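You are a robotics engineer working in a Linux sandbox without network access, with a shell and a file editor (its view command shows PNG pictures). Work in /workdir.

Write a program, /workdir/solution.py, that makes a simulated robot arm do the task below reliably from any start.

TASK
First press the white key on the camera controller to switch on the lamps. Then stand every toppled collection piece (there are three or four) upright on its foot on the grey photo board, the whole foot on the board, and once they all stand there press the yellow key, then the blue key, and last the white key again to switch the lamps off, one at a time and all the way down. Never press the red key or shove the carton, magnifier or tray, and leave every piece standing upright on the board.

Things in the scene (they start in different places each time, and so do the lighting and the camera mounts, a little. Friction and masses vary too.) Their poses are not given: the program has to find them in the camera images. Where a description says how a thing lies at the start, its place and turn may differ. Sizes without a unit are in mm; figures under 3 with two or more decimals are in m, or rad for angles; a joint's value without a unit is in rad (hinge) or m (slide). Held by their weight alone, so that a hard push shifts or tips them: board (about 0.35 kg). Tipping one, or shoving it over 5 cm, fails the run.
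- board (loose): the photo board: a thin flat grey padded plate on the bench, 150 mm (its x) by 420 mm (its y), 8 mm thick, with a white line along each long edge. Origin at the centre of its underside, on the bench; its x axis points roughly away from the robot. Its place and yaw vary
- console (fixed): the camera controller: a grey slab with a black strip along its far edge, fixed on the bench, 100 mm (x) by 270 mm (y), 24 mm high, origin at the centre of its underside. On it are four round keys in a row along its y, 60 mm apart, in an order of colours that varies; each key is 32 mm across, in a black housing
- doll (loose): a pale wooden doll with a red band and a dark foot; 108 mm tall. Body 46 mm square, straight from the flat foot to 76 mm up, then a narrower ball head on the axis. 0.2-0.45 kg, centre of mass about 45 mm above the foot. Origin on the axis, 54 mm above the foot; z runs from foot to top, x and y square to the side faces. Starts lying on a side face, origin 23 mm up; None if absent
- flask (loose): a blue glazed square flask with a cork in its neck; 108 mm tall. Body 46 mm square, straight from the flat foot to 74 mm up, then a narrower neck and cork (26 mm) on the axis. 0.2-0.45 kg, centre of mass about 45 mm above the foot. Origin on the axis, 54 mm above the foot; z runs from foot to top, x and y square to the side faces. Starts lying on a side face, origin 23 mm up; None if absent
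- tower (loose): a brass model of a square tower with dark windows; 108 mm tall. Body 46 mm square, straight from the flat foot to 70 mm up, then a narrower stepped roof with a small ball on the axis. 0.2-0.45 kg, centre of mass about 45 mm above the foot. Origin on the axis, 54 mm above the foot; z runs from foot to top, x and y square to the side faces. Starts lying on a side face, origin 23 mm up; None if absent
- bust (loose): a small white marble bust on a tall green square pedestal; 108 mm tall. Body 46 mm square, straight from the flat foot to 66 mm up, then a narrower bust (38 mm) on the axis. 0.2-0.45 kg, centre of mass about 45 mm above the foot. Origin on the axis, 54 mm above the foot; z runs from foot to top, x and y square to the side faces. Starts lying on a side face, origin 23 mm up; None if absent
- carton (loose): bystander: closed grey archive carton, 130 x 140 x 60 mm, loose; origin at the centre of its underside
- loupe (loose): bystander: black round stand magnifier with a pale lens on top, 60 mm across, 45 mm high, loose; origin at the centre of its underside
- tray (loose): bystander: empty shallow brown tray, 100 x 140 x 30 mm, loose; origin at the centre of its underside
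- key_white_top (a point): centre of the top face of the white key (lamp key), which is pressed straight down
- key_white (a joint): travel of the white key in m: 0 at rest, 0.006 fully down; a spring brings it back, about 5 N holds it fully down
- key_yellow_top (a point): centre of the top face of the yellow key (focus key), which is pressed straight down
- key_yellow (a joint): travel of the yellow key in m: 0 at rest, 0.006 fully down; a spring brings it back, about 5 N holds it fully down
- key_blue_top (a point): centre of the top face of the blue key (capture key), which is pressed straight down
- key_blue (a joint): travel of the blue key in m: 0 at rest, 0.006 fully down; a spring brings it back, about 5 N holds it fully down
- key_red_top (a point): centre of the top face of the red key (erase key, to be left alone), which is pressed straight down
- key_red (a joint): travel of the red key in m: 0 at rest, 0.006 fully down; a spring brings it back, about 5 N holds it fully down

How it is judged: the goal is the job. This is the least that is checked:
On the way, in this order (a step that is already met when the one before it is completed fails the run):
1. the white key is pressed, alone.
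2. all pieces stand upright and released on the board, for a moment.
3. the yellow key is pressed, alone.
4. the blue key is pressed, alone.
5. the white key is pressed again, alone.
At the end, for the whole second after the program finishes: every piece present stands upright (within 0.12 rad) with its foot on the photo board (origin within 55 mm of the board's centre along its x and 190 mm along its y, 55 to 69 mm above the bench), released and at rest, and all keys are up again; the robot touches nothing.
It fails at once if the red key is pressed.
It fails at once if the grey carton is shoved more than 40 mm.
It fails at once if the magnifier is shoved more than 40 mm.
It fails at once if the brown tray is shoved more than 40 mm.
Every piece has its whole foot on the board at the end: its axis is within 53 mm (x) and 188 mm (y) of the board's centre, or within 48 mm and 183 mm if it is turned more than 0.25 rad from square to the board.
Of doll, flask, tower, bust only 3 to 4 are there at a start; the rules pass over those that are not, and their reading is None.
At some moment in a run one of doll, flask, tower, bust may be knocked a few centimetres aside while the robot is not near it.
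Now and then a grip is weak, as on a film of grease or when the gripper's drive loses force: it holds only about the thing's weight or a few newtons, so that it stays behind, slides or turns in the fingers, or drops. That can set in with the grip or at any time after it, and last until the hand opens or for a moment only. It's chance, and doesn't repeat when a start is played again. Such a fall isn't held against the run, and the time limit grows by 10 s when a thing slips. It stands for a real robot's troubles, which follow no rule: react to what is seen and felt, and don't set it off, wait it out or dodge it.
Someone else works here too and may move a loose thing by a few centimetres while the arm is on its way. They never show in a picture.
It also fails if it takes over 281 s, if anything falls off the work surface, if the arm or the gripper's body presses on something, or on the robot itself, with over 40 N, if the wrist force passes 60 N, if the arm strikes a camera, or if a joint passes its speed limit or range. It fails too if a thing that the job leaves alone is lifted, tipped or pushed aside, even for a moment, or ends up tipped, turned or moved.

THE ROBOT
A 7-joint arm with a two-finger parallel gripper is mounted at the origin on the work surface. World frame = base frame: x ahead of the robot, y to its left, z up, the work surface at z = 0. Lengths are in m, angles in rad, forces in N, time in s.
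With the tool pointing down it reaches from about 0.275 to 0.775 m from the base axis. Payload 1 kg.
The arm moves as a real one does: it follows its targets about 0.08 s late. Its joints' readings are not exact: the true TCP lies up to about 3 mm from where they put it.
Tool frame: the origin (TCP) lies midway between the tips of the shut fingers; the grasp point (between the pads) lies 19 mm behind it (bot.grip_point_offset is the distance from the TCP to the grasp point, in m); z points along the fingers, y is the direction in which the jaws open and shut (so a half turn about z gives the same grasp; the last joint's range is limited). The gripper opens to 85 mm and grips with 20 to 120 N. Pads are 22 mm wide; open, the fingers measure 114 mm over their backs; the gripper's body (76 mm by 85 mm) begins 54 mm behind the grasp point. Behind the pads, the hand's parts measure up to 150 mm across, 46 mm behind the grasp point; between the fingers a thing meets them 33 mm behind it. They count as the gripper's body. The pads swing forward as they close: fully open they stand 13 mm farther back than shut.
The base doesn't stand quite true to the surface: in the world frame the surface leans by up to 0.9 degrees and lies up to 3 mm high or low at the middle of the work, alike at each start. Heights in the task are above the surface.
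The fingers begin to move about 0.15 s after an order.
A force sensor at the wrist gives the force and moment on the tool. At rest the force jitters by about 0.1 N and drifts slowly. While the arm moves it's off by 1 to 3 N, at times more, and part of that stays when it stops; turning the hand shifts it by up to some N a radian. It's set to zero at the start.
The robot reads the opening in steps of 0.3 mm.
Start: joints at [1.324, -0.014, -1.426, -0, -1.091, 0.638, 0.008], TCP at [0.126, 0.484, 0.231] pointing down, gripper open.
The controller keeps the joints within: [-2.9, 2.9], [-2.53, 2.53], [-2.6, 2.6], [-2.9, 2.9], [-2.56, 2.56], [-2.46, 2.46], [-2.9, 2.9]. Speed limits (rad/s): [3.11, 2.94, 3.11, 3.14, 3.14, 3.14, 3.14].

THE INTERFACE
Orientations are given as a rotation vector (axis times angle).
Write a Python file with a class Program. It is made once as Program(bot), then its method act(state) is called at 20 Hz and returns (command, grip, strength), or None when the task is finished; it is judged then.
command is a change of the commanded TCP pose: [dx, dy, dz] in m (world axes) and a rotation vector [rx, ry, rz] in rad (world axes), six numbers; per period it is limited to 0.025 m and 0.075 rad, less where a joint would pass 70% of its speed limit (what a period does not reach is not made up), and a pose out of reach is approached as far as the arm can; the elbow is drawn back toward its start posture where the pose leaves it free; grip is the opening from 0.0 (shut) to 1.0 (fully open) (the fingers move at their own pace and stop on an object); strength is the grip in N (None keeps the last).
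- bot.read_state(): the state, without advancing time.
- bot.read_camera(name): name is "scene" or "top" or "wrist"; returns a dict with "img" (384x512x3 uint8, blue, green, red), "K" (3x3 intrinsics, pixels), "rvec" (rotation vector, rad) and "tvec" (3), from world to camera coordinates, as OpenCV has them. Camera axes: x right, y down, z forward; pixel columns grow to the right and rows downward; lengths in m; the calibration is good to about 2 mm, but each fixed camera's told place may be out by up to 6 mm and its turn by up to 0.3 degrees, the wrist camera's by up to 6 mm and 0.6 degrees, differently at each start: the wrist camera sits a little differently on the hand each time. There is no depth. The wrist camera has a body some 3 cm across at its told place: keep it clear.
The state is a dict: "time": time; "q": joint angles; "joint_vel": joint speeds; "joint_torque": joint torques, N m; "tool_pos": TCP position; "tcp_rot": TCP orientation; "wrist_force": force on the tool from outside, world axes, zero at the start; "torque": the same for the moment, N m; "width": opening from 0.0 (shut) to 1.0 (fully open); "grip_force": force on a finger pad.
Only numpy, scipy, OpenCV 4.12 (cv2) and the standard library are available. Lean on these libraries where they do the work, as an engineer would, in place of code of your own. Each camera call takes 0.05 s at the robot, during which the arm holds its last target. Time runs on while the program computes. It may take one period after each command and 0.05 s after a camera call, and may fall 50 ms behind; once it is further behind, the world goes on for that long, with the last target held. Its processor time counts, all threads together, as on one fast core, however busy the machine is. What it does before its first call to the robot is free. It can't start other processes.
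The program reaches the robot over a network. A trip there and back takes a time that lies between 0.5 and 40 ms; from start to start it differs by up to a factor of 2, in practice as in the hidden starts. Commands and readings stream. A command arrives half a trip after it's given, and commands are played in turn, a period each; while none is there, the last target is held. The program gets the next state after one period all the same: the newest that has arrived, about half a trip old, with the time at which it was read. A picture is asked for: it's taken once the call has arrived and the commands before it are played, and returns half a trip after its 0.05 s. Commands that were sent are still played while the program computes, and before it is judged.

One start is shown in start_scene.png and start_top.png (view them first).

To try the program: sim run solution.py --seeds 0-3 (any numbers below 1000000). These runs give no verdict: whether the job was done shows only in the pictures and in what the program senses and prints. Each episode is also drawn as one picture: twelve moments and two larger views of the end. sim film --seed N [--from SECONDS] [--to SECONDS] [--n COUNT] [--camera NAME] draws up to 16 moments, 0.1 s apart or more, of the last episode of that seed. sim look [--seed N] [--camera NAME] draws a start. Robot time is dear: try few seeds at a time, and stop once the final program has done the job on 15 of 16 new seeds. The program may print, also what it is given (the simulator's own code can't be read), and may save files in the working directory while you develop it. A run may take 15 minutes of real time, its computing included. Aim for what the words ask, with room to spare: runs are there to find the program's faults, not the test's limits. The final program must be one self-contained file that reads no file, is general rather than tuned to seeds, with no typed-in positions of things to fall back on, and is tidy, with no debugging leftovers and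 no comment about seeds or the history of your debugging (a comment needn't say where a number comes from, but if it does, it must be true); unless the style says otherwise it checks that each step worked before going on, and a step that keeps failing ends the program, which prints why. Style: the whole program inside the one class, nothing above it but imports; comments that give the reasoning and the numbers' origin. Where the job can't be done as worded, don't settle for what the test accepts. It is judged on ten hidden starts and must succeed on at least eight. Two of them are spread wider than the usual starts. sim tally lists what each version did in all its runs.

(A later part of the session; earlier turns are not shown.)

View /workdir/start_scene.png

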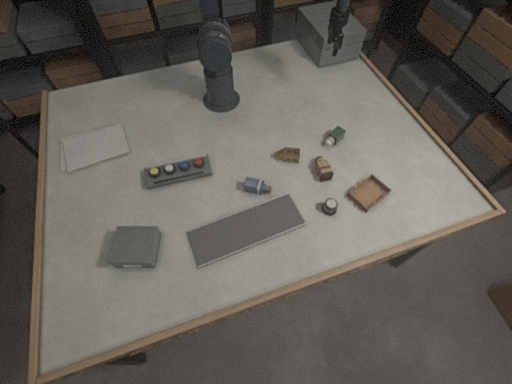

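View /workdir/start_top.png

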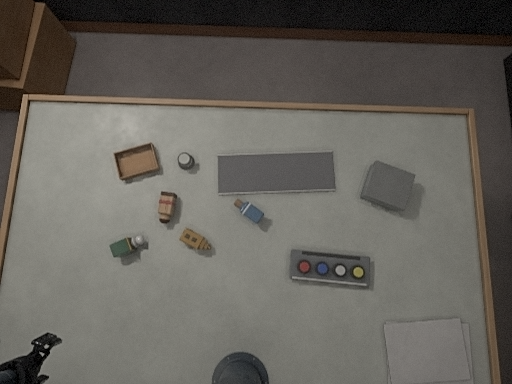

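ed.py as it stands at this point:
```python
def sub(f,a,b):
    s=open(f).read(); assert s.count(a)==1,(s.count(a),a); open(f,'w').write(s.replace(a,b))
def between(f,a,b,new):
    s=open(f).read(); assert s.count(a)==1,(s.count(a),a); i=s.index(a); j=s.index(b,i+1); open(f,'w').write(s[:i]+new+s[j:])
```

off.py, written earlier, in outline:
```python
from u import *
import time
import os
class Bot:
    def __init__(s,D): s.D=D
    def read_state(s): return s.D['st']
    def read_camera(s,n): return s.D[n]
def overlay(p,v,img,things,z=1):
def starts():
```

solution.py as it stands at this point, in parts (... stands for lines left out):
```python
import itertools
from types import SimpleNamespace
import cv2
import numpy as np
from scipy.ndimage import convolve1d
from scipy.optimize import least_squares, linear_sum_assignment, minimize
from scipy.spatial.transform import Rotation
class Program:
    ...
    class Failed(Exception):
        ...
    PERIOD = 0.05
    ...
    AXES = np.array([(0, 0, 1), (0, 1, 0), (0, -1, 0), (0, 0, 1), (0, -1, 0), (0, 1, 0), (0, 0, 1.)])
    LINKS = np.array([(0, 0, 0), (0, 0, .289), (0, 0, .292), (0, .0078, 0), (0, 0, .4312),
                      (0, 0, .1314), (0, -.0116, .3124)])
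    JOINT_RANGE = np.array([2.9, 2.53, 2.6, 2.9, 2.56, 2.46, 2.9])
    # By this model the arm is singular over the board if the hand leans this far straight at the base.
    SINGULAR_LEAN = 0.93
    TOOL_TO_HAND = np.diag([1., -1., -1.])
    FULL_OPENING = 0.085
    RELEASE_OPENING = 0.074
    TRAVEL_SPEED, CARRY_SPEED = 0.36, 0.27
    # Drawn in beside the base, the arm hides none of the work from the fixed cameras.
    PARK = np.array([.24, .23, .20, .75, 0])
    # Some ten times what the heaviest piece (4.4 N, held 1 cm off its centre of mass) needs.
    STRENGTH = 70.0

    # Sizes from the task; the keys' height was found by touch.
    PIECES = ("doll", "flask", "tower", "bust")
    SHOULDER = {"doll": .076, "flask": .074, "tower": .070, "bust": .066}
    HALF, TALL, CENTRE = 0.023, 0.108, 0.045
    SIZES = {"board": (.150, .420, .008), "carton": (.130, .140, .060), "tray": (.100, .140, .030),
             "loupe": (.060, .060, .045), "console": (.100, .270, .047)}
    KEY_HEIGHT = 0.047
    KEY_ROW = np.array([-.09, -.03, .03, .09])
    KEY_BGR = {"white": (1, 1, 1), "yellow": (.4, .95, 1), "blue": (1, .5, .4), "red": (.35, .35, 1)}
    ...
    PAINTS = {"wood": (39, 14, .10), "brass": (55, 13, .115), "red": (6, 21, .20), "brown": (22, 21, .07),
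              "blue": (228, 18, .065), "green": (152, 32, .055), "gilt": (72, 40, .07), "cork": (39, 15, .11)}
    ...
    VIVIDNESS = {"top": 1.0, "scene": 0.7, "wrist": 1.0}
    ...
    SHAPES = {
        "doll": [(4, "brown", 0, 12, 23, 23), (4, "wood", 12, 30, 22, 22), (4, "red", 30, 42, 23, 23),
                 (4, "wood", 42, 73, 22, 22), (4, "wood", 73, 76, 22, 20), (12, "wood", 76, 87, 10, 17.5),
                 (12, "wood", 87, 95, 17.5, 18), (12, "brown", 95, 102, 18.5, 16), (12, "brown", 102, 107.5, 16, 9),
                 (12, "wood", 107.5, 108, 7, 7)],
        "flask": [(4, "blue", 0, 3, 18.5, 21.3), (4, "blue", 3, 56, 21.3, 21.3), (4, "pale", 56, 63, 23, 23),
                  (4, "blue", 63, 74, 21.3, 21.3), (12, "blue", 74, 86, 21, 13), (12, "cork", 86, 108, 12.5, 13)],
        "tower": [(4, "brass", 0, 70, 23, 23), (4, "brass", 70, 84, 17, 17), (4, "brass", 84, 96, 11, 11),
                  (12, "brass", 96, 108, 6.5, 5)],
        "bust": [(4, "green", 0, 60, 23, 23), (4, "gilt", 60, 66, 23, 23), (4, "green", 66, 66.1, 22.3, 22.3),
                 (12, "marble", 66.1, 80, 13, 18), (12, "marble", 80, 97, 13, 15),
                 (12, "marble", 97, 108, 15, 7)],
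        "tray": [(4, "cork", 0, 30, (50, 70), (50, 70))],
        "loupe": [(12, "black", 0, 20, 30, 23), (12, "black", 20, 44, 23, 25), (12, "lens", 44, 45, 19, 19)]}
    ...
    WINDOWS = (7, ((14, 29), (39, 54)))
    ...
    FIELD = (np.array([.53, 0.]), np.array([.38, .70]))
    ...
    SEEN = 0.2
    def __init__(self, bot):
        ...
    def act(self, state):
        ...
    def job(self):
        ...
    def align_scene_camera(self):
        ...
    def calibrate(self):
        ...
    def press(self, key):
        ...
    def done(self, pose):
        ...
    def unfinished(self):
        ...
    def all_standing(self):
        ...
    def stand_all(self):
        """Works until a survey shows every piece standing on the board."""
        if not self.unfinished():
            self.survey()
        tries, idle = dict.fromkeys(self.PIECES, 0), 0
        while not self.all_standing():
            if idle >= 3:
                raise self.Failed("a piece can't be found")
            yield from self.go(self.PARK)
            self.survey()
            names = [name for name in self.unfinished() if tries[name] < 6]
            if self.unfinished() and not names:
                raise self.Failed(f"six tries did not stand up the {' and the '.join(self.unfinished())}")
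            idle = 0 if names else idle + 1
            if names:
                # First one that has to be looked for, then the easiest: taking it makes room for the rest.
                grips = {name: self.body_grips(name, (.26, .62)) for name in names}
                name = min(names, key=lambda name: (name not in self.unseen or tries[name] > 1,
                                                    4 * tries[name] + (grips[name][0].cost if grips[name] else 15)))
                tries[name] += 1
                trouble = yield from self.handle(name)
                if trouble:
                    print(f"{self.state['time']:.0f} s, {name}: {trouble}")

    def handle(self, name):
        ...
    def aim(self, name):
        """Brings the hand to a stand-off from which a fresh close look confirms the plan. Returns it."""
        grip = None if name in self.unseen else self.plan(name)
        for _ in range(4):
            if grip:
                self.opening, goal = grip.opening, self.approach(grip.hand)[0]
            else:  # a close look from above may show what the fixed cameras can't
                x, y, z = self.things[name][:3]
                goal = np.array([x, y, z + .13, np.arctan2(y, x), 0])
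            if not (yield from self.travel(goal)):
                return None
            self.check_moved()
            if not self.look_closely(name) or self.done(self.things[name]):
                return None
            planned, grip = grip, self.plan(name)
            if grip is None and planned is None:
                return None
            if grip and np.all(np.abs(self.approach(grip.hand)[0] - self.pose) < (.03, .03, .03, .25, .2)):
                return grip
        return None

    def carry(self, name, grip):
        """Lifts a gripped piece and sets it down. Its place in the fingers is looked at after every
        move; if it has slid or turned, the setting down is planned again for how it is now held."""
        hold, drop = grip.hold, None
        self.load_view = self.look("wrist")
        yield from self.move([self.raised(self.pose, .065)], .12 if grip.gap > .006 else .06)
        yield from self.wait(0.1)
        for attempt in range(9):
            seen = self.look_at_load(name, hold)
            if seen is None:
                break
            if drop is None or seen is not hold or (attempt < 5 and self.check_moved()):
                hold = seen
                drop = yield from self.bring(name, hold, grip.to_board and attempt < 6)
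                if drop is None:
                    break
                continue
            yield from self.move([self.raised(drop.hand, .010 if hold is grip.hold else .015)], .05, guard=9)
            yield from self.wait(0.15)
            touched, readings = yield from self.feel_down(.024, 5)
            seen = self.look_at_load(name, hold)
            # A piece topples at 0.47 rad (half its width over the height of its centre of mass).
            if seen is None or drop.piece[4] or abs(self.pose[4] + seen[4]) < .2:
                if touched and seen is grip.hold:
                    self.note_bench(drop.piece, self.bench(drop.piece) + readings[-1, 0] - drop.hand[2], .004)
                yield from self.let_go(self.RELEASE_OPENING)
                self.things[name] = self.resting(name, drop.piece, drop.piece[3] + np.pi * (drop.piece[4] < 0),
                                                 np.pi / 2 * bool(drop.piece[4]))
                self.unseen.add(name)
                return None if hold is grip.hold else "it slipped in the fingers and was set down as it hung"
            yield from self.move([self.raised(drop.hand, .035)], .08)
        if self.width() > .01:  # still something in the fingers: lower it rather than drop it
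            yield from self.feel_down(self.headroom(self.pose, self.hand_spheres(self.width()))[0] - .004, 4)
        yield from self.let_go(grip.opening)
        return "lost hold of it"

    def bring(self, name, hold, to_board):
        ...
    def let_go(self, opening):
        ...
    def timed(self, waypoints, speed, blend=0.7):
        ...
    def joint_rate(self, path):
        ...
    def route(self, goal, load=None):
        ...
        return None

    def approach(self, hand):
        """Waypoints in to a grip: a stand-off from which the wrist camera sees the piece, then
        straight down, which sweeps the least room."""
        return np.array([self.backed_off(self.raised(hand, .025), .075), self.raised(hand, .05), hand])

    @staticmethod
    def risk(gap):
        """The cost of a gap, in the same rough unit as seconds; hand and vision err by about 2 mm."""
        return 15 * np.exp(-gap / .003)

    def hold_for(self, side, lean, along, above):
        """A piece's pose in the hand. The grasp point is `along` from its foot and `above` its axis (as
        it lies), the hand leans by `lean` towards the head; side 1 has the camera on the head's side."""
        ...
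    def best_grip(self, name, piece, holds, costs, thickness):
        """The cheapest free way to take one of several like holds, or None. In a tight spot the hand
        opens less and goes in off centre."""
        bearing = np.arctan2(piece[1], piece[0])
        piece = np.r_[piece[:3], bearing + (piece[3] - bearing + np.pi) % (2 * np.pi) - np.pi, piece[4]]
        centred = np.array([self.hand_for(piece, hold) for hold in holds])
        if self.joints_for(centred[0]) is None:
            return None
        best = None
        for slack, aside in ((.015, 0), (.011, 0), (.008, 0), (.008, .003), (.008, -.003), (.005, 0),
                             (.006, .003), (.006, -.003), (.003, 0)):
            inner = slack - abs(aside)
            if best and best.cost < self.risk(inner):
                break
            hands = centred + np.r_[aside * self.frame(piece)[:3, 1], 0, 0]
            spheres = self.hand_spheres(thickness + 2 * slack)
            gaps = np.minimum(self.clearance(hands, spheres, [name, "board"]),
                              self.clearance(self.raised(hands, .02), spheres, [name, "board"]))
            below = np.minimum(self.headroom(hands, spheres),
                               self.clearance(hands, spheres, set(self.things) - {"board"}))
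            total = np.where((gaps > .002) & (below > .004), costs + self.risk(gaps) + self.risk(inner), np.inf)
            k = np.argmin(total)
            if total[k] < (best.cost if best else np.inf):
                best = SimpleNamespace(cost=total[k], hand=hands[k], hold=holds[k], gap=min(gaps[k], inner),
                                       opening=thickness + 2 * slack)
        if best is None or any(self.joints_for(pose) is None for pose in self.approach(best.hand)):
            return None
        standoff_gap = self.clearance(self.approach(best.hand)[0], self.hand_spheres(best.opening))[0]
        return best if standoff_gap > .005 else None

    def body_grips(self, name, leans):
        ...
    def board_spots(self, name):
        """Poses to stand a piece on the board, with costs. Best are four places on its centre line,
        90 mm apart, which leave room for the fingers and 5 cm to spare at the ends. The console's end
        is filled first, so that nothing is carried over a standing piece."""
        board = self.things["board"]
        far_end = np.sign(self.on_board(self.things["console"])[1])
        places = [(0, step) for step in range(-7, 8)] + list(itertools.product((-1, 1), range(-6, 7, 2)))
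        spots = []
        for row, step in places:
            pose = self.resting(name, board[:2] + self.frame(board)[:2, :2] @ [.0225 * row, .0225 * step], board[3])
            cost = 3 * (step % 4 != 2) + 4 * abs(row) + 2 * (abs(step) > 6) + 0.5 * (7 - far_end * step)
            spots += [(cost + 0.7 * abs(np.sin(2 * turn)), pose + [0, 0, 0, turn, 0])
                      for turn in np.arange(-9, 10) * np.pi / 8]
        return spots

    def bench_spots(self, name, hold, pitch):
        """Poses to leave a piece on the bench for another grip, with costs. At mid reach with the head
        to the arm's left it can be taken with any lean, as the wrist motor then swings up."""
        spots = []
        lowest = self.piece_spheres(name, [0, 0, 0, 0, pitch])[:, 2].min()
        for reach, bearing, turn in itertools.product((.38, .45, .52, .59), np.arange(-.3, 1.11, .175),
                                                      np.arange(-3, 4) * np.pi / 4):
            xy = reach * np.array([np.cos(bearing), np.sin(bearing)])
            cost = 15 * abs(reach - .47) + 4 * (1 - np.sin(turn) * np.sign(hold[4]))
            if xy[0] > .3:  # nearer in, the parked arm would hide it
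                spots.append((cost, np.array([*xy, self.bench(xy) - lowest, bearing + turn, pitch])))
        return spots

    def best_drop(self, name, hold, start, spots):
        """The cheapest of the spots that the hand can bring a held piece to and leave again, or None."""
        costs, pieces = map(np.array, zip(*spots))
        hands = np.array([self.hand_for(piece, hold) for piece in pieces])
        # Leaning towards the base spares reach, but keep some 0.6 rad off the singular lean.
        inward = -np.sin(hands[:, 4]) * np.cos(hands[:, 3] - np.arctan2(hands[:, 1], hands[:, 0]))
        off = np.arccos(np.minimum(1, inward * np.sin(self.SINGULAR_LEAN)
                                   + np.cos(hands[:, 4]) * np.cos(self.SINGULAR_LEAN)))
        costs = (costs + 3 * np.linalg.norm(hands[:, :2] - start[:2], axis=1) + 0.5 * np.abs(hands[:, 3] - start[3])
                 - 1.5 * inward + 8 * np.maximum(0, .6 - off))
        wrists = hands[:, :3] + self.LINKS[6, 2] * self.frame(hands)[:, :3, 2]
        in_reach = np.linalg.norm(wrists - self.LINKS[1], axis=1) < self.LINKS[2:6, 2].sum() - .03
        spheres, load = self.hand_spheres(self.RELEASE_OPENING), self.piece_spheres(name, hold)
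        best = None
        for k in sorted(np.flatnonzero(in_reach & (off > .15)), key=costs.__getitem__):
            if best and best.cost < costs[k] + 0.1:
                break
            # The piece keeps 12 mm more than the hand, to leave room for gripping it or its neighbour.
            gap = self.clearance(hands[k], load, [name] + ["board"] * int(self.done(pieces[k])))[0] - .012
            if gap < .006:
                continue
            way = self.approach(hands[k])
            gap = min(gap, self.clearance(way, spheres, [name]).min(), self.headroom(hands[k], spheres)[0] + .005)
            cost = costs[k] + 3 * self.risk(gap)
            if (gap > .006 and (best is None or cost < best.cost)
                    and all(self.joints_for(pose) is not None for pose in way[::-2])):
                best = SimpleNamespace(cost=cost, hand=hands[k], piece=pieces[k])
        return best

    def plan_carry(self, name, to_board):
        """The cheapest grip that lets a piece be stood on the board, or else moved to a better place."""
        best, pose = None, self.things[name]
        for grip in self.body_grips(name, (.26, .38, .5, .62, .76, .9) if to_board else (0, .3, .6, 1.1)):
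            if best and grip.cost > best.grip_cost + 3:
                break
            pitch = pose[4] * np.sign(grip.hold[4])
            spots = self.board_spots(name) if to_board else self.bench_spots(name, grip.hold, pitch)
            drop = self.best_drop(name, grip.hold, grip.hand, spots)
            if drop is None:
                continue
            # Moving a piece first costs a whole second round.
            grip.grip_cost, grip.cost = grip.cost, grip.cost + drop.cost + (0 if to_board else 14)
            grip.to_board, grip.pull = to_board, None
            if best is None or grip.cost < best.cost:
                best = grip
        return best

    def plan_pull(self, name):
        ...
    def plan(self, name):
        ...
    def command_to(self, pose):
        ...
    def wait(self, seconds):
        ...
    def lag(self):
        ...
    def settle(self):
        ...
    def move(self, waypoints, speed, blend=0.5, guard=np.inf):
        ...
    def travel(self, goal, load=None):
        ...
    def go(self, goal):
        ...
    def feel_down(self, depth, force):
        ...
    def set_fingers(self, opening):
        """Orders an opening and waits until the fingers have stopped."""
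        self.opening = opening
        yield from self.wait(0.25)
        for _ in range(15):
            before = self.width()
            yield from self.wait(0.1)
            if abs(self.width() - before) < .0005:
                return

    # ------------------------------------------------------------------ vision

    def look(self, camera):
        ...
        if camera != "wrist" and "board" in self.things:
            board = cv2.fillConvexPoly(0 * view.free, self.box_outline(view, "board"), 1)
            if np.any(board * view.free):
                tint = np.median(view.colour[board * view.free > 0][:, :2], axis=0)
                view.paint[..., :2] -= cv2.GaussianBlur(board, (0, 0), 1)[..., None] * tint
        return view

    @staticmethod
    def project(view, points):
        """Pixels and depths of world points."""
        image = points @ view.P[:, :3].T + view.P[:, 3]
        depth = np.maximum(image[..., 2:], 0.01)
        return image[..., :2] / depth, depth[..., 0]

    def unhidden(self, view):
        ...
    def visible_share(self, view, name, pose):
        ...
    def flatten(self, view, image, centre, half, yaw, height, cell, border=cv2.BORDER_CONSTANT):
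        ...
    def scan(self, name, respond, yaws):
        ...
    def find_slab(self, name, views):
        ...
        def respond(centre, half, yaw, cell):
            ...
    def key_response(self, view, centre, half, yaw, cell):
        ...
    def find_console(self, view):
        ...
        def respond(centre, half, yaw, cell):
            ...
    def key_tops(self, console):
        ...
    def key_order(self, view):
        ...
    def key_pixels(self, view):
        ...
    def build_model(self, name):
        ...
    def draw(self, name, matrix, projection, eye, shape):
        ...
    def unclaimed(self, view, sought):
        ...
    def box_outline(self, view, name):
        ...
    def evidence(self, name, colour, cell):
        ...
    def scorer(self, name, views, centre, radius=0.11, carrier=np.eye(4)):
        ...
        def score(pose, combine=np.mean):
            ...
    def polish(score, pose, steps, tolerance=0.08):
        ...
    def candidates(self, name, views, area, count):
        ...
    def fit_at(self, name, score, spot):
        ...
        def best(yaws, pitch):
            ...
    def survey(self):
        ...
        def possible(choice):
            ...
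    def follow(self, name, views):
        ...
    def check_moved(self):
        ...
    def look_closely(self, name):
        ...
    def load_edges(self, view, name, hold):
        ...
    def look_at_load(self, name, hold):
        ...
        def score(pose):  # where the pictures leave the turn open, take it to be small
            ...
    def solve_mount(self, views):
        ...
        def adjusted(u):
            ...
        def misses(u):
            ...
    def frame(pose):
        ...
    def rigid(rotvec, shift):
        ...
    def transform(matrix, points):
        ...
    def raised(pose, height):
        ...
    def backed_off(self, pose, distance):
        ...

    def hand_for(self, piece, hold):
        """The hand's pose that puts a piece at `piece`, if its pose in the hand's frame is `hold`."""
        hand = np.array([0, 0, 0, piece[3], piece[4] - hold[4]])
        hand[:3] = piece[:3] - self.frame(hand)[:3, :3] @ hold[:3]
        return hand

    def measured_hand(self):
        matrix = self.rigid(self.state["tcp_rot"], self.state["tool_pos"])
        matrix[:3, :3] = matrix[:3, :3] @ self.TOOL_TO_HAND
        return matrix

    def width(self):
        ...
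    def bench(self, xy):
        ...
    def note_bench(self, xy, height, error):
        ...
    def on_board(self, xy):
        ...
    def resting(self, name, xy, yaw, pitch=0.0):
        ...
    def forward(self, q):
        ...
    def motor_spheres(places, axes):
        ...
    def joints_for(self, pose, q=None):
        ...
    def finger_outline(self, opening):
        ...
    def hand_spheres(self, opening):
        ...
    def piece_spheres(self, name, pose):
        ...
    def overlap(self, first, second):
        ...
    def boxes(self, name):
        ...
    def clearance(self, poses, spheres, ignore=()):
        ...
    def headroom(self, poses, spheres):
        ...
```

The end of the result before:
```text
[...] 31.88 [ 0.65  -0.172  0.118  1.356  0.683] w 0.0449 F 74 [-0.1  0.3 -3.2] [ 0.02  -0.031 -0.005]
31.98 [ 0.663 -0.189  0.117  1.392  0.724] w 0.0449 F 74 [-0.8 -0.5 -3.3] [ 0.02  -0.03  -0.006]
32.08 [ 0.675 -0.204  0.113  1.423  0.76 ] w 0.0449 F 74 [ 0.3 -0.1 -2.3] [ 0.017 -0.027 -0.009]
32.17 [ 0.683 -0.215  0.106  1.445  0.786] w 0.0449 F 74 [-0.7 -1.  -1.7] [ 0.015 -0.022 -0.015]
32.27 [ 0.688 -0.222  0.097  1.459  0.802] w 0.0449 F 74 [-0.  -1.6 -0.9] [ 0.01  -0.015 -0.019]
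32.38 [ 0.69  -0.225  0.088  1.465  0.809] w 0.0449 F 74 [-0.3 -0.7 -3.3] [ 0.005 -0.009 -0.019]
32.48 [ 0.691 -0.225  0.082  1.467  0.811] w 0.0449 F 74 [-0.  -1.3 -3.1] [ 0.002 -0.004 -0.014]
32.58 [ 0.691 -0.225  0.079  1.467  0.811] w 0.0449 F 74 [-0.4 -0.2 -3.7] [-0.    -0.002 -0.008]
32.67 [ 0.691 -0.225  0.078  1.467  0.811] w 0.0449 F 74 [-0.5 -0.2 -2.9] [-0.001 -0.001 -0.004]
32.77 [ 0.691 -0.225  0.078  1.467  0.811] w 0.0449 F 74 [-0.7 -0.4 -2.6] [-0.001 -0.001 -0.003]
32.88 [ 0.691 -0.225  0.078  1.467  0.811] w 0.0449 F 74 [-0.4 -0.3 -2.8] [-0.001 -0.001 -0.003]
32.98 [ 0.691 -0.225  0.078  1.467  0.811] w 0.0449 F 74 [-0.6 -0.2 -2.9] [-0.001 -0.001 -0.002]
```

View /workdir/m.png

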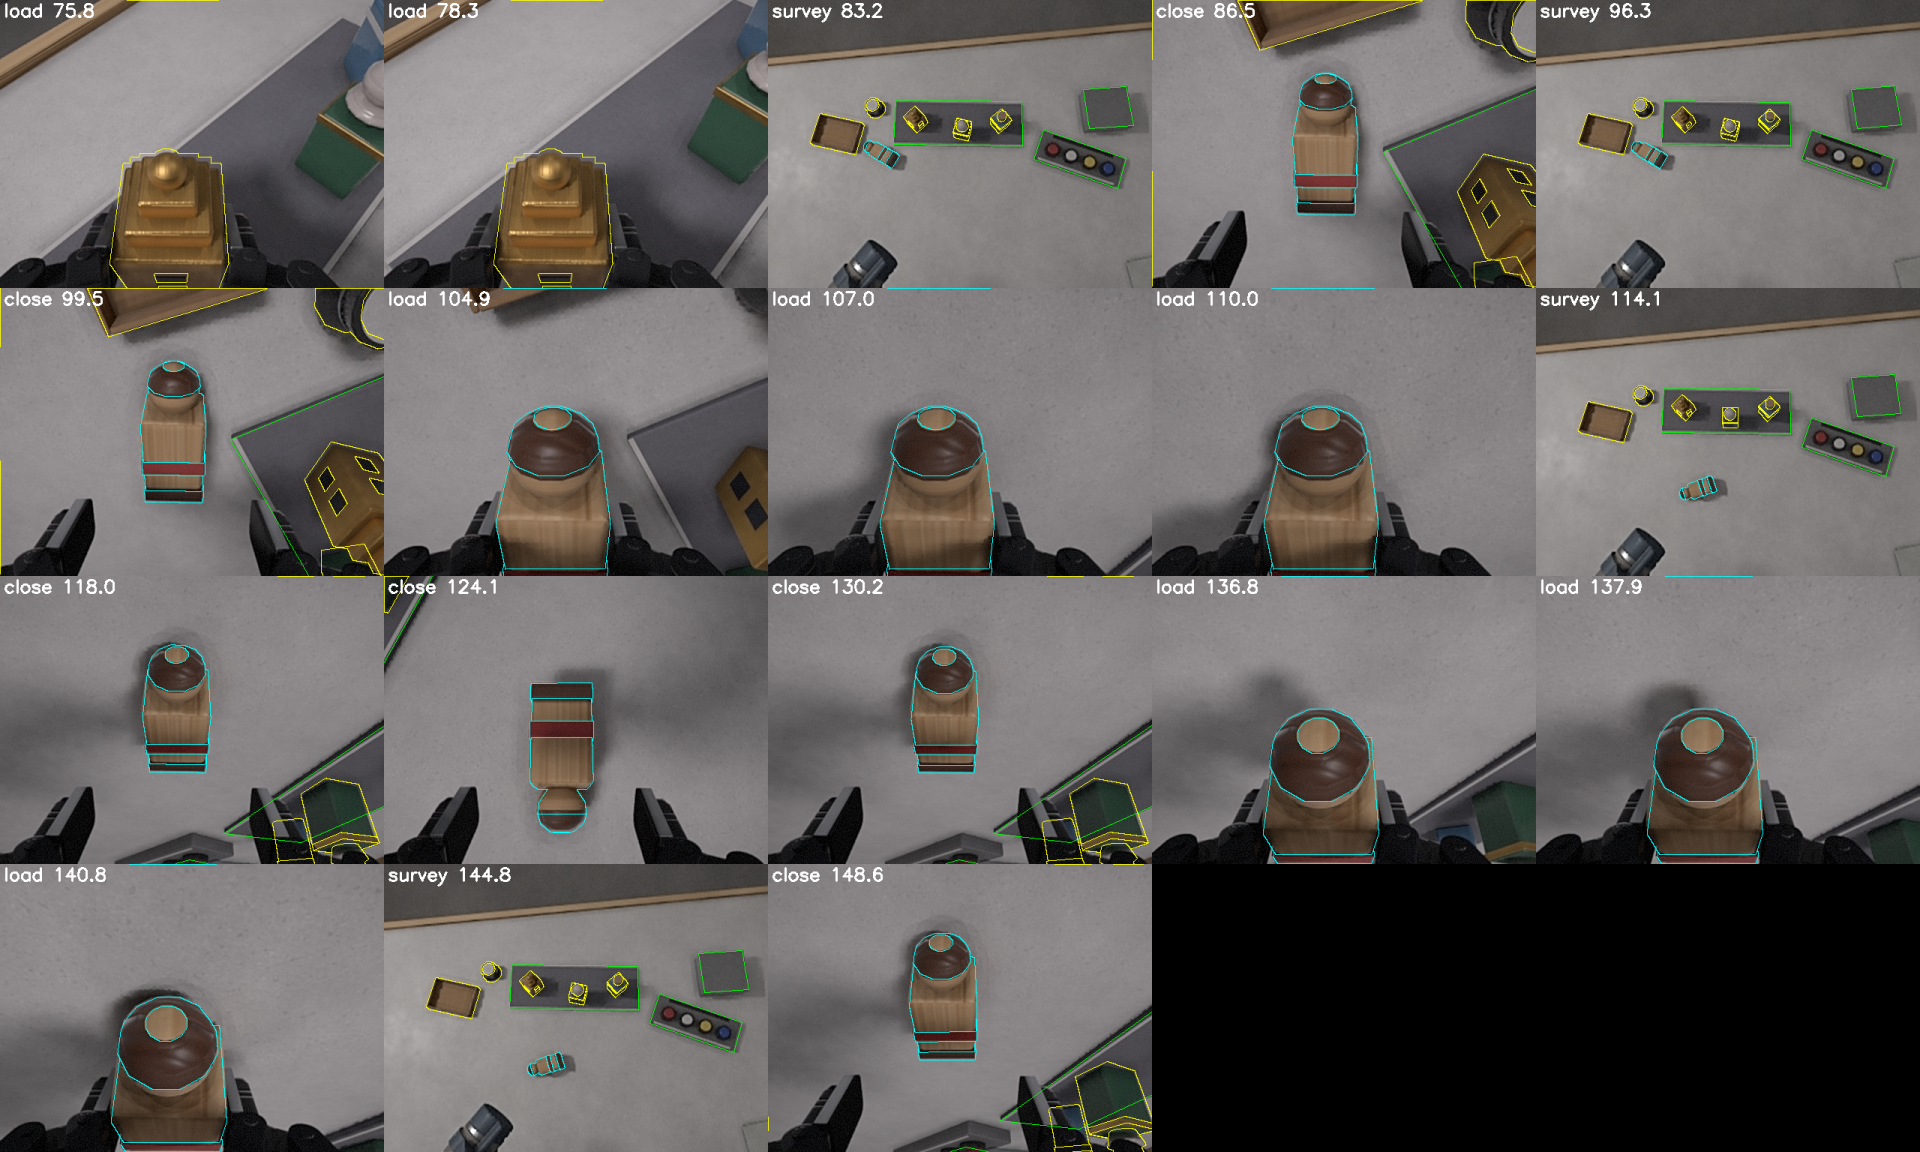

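```bash
cd /workdir; cat > e.py <<'E'
from ed import *
f='solution.py'
between(f,'        """Poses to stand a piece on the board','    def bench_spots','''        """Poses to stand a piece on the board, with costs. The row starts at the console's end, so that
        nothing is carried over a standing piece. Best is the centre line, 90 mm from the next piece,
        which leaves room for the fingers and 5 cm to spare at the ends; if a knock has used up some
        of the length, the pieces still to come share what is left."""
        board = self.things["board"]
        onward = -np.sign(self.on_board(self.things["console"])[1])
        others = [self.things[other] for other in self.PIECES if other in self.things and other != name]
        standing = [self.on_board(pose) for pose in others if self.done(pose)]
        front = max((onward * y for _, y in standing), default=-1)
        spacing = np.clip((.15 - front) / (len(others) - len(standing) + 1), .07, .09)
        places = [(0, y) for y in np.linspace(-.165, .165, 23)]
        places += itertools.product((-.025, .025), np.linspace(-.165, .165, 12))
        spots = []
        for x, y in places:
            nearest = min((np.linalg.norm(place - (x, y)) for place in standing), default=1)
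            if nearest < .055:
                continue
            cost = 40 * (.135 + onward * y) + 150 * (abs(x) + max(0, abs(y) - .135) + max(0, spacing - nearest))
            pose = self.resting(name, board[:2] + self.frame(board)[:2, :2] @ (x, y), board[3])
            spots += [(cost + 0.7 * abs(np.sin(2 * turn)), pose + [0, 0, 0, turn, 0])
                      for turn in np.arange(-9, 10) * np.pi / 8]
        least = min(cost for cost, _ in spots)
        return [(cost - least, pose) for cost, pose in spots]

''')
between(f,'        hand = np.array([0, 0, 0, piece[3]','    def measured_hand','''        hand = piece - np.array([0, 0, 0, 0, hold[4]])
        hand[..., :3] -= self.frame(hand)[..., :3, :3] @ hold[:3]
        return hand

''')
sub(f,'hands = np.array([self.hand_for(piece, hold) for piece in pieces])','hands = self.hand_for(pieces, hold)')
between(f,'        spheres, load = self.hand_spheres(self.RELEASE','    def plan_carry','''        load = self.piece_spheres(name, hold)
        # Opening wide is the safer way to leave a piece; between close neighbours the hand opens less.
        openings = {opening: self.hand_spheres(opening) for opening in (.074, .060)}
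        best = None
        for k in sorted(np.flatnonzero(in_reach & (off > .15)), key=costs.__getitem__):
            if best and best.cost < costs[k] + 0.3:
                break
            room = self.clearance(hands[k], load, [name] + ["board"] * int(self.done(pieces[k])))[0]
            # On the bench a piece needs room all round to be gripped again.
            if room < (.009 if self.done(pieces[k]) else .035):
                continue
            way = self.approach(hands[k])
            for opening, spheres in openings.items():
                gap = min(room, self.clearance(way, spheres, [name]).min(), self.headroom(way, spheres).min() + .005)
                cost = costs[k] + 3 * self.risk(gap) + self.risk(opening / 2 - self.HALF)
                if gap > .006 and (best is None or cost < best.cost):
                    if any(self.joints_for(pose) is None for pose in way[::-2]):
                        break
                    best = SimpleNamespace(cost=cost, hand=hands[k], piece=pieces[k], opening=opening)
        return best

''')
sub(f,'self.let_go(self.RELEASE_OPENING)','self.let_go(drop.opening)');sub(f,'    RELEASE_OPENING = 0.074\n','')
sub(f,'(.26, .38, .5, .62, .76, .9) if','(.26, .38, .5, .62, .76, .9, 1.05) if')
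sub(f,'if best and grip.cost > best.grip_cost + 3:','if best and grip.cost + extra > best.cost - 1:')
sub(f,'''            # Moving a piece first costs a whole second round.
            grip.grip_cost, grip.cost = grip.cost, grip.cost + drop.cost + (0 if to_board else 14)
''','''            grip.cost += drop.cost + extra
''')
sub(f,'''        best, pose = None, self.things[name]
''','''        best, pose = None, self.things[name]
        extra = 0 if to_board else 16  # moving a piece first costs a whole second round
''')
sub(f,'''        standoff_gap = self.clearance(self.approach(best.hand)[0], self.hand_spheres(best.opening))[0]
''','''        # Turning the hand takes time; once at a stand-off, change plans only for a real gain.
        best.cost += 0.4 * abs(best.hand[3] - self.pose[3]) + 3 * (not self.at_standoff(best))
        standoff_gap = self.clearance(self.approach(best.hand)[0], self.hand_spheres(best.opening))[0]
''')
sub(f,'if grip and np.all(np.abs(self.approach(grip.hand)[0] - self.pose) < (.03, .03, .03, .25, .2)):','if grip and self.at_standoff(grip):')
sub(f,'''    @staticmethod
    def risk''','''    def at_standoff(self, grip):
        return np.all(np.abs(self.approach(grip.hand)[0] - self.pose) < (.03, .03, .03, .25, .2))

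    @staticmethod
    def risk''')
sub(f,'if grips[name] else 15','if grips[name] else 20')
sub(f,'''        yield from self.wait(0.1)
        for attempt''','''        yield from self.wait(0.1)
        if self.width() > .01 and self.state["grip_force"] < self.STRENGTH / 4:
            # Carried like this it could fall on a key or a bystander.
            yield from self.move([self.raised(grip.hand, .004)], .04, guard=9)
            yield from self.let_go(grip.opening)
            return "the grip felt weak, so it was put back"
        for attempt''')
E
python3 e.py; python3 pl.py | cut -c1-190 | awk '/True|False|NONE|pull/' | tail -22
cat > crowd.py <<'E'
from off import *
import sys
rng=np.random.default_rng(int(sys.argv[1]));stat={};tm=[]
def route(a,b,l=None):
    p.pose=a;q=p.joints_for(a);p.state=dict(p.state,q=q if q is not None else p.posture);return p.route(b,l)
for D in starts():
  p=Program(Bot(D)); p.things['console']=p.find_console(p.look('top'));p.survey();base={k:v for k,v in p.things.items() if k not in p.PIECES}
  for rep in range(3):
    p.things=dict(base);p.things['board']=base['board']+[rng.uniform(0,.04),0,0,0,0]
    for n in p.PIECES:
        while True:
            x=p.resting(n,np.array([rng.uniform(.34,.68),rng.uniform(-.05,.52)]),rng.uniform(0,6.3),np.pi/2)
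            if np.hypot(*x[:2])<.74 and p.clearance(x,p.piece_spheres(n,np.zeros(5)))[0]>.008: break
        p.things[n]=x
    kn=rng.integers(3);it=0;ev=[]
    while p.unfinished():
        it+=1;p.pose=p.PARK;t=time.time()
        G={n:p.body_grips(n,(.26,.62)) for n in p.unfinished()}
        for n in sorted(G,key=lambda n:G[n][0].cost if G[n] else 20):
            g=p.plan(n)
            if g: break
            ev.append('noplan')
        tm.append(time.time()-t)
        if g is None or it>9: ev.append('FAIL');print({k:(p.on_board(v).round(3) if not v[4] else v.round(2)) for k,v in p.things.items() if k in p.PIECES});break
        p.opening=g.opening
        if route(p.PARK,p.approach(g.hand)[0]) is None: ev.append('r0')
        pose=p.things.pop(n)
        if g.pull is not None: ev.append('pull');p.things[n]=pose+g.pull;continue
        if not g.to_board: ev.append('reloc');print('reloc',it,pose.round(2))
        d=p.best_drop(n,g.hold,g.hand,p.board_spots(n) if g.to_board else p.bench_spots(n,g.hold,np.sign(g.hold[4])*pose[4]))
        if route(p.raised(g.hand,.065),p.raised(d.hand,.03),p.piece_spheres(n,g.hold)) is None: ev.append('r1');print('r1',g.hand,d.hand)
        p.things[n]=d.piece if d.piece[4]>=0 else d.piece*[1,1,1,1,-1]+[0,0,0,np.pi,0]
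        if route(p.approach(d.hand)[0],p.PARK) is None: ev.append('r2');print('r2',d.hand)
        if g.to_board:
            if kn==0:
                for _ in range(20):
                    a=rng.uniform(0,6.3);x=d.piece+np.r_[np.cos(a),np.sin(a),0,0,0]*rng.uniform(.03,.06)
                    if p.clearance(x,p.piece_spheres(n,np.zeros(5)),[n,'board'])[0]>0: p.things[n]=x;break
            kn-=1
    for e in ev+['n']: stat[e]=stat.get(e,0)+1
print(stat,np.percentile(tm,[50,90,100]))
E
for i in 1 2 3; do OMP_NUM_THREADS=1 python3 crowd.py $i > c$i.txt 2>&1 & done; wait; cat c?.txt
```

```text
bust True cost 5.8 gap 0.0150 op 0.076 [ 0.43  0.05  0.02 -1.28 -0.76] [ 0.68 -0.06  0.05  1.44  0.81] -0.045 [2.6, 4.7, 2.15] t 0.07 0.74 0.07
tower True cost 4.6 gap 0.0150 op 0.076 [ 0.48  0.25  0.02  1.47 -0.76] [0.69 0.03 0.05 1.44 0.81] 0.045 [2.75, 2.45, 2.1] t 0.06 0.11 0.05
doll True cost 5.9 gap 0.0150 op 0.076 [0.59 0.26 0.01 0.95 0.38] [ 0.71  0.12  0.05 -0.91 -1.19] 0.135 [1.8, 4.1, 3.15] t 0.03 0.08 0.06
flask True cost 5.8 gap 0.0150 op 0.076 [ 0.51  0.26  0.02 -0.78 -0.76] [ 0.66 -0.21  0.05  1.66  0.81] -0.135 [2.5, 5.05, 2.3] t 0.09 1.38 0.06
doll True cost 4.0 gap 0.0150 op 0.076 [ 0.45 -0.04  0.01  1.45 -0.62] [ 0.66 -0.12  0.05  1.66  0.95] -0.045 [2.95, 2.3, 2.15] t 0.06 0.12 0.05
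tower True cost 6.5 gap 0.0134 op 0.076 [ 0.65  0.29  0.02 -0.71 -0.76] [ 0.65 -0.03  0.05  1.66  0.81] 0.045 [2.35, 4.2, 2.0] t 0.04 0.42 0.06
bust True cost 6.0 gap 0.0150 op 0.076 [0.41 0.43 0.01 0.95 0.5 ] [ 0.65  0.06  0.05 -0.7  -1.07] 0.135 [1.85, 3.55, 3.05] t 0.01 0.08 0.05
doll True cost 6.2 gap 0.0133 op 0.076 [ 0.6   0.32  0.02 -0.74 -0.76] [ 0.65 -0.33  0.05  1.54  0.81] -0.135 [2.4, 4.8, 2.55] t 0.07 1.08 0.06
flask True cost 5.7 gap 0.0150 op 0.076 [ 0.45  0.46  0.02  1.09 -0.76] [ 0.65 -0.24  0.05  1.54  0.81] -0.045 [1.85, 3.45, 2.35] t 0.05 0.86 0.05
tower True cost 6.6 gap 0.0150 op 0.076 [ 0.46  0.02  0.01 -0.28 -0.5 ] [ 0.66 -0.15  0.05  1.54  1.07] 0.045 [1.6, 3.4, 2.2] t 0.03 0.58 0.05
bust True cost 5.9 gap 0.0150 op 0.076 [ 0.43  0.22  0.01  0.37 -0.5 ] [ 0.66 -0.06  0.05  1.54  1.07] 0.135 [1.25, 2.7, 2.1] t 0.01 0.19 0.04
bust True cost 6.8 gap 0.0150 op 0.076 [ 0.51  0.39  0.01 -1.49 -0.62] [ 0.66 -0.33  0.05 -2.88  0.95] -0.135 [2.7, 3.9, 3.55] t 0.10 0.82 0.06
tower True cost 6.8 gap 0.0150 op 0.076 [ 0.48  0.29  0.02 -1.24 -0.76] [ 0.66 -0.25  0.05  1.44  0.81] -0.045 [2.7, 4.9, 2.4] t 0.06 1.00 0.06
doll True cost 4.4 gap 0.0150 op 0.076 [ 0.55  0.17  0.02  1.38 -0.76] [ 0.67 -0.16  0.05  1.44  0.81] 0.045 [2.55, 2.45, 2.25] t 0.04 0.10 0.05
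flask True cost 5.1 gap 0.0150 op 0.076 [0.49 0.03 0.01 0.06 0.62] [ 0.69 -0.07  0.05 -0.91 -0.95] 0.135 [1.75, 3.0, 2.8] t 0.01 0.06 0.05
flask True cost 5.3 gap 0.0108 op 0.076 [ 0.54  0.04  0.01 -1.38  0.5 ] [ 0.65 -0.19  0.05 -1.32 -1.07] -0.135 [2.35, 2.35, 3.0] t 0.20 0.13 0.05
doll True cost 7.4 gap 0.0080 op 0.062 [ 0.61  0.31  0.01 -1.84  0.38] [ 0.66 -0.1   0.05 -1.71 -1.19] -0.045 [2.7, 2.35, 3.25] t 0.16 0.17 0.06
tower True cost 6.1 gap 0.0150 op 0.076 [ 0.52  0.25  0.02 -1.78 -0.76] [ 0.67 -0.01  0.05  1.43  0.81] 0.045 [2.85, 4.3, 2.05] t 0.08 0.65 0.08
bust True cost 4.9 gap 0.0150 op 0.076 [ 0.46  0.18  0.01  2.61 -0.62] [0.69 0.08 0.05 2.61 0.95] 0.135 [3.05, 2.3, 2.3] t 0.02 0.07 0.05
flask True cost 4.8 gap 0.0150 op 0.076 [0.45 0.14 0.01 0.25 0.62] [ 0.64 -0.12  0.05  0.65 -0.95] -0.135 [1.55, 3.0, 2.35] t 0.05 0.06 0.05
bust True cost 6.4 gap 0.0142 op 0.076 [0.46 0.41 0.01 0.98 0.5 ] [ 0.65 -0.05  0.05 -0.93 -1.07] -0.045 [1.9, 3.5, 3.05] t 0.04 0.10 0.06
doll True cost 6.4 gap 0.0150 op 0.076 [0.52 0.33 0.01 1.2  0.62] [ 0.66  0.04  0.05 -0.93 -0.95] 0.045 [1.9, 3.7, 2.7] t 0.02 0.52 0.06
{'tower': array([-0.   , -0.135]), 'bust': array([ 0.   , -0.045]), 'flask': array([0.053, 0.035]), 'doll': array([0.   , 0.075])}
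reloc 4 [0.37 0.1  0.02 3.63 1.57]
reloc 5 [0.67 0.35 0.02 6.12 1.57]
{'flask': array([ 0.46, -0.04,  0.02,  2.76,  1.57]), 'bust': array([0.45, 0.02, 0.02, 2.97, 1.57]), 'tower': array([-0.   , -0.135]), 'doll': array([-0.037, -0.001])}
{'n': 33, 'pull': 3, 'noplan': 3, 'FAIL': 2, 'reloc': 2} [0.3248 1.0304 1.3475]
{'flask': array([ 0.   , -0.135]), 'tower': array([ 0.   , -0.045]), 'bust': array([0.051, 0.031]), 'doll': array([0.  , 0.09])}
{'doll': array([ 0.055, -0.124]), 'bust': array([-0.   , -0.075]), 'tower': array([ 0.   , -0.165]), 'flask': array([-0.   ,  0.015])}
reloc 5 [0.34 0.05 0.02 3.26 1.57]
{'n': 33, 'noplan': 2, 'FAIL': 2, 'reloc': 1} [0.2902 0.9853 1.5729]
reloc 5 [0.57 0.45 0.02 6.3  1.57]
{'n': 33, 'reloc': 1} [0.3701 1.0071 1.3339]
```

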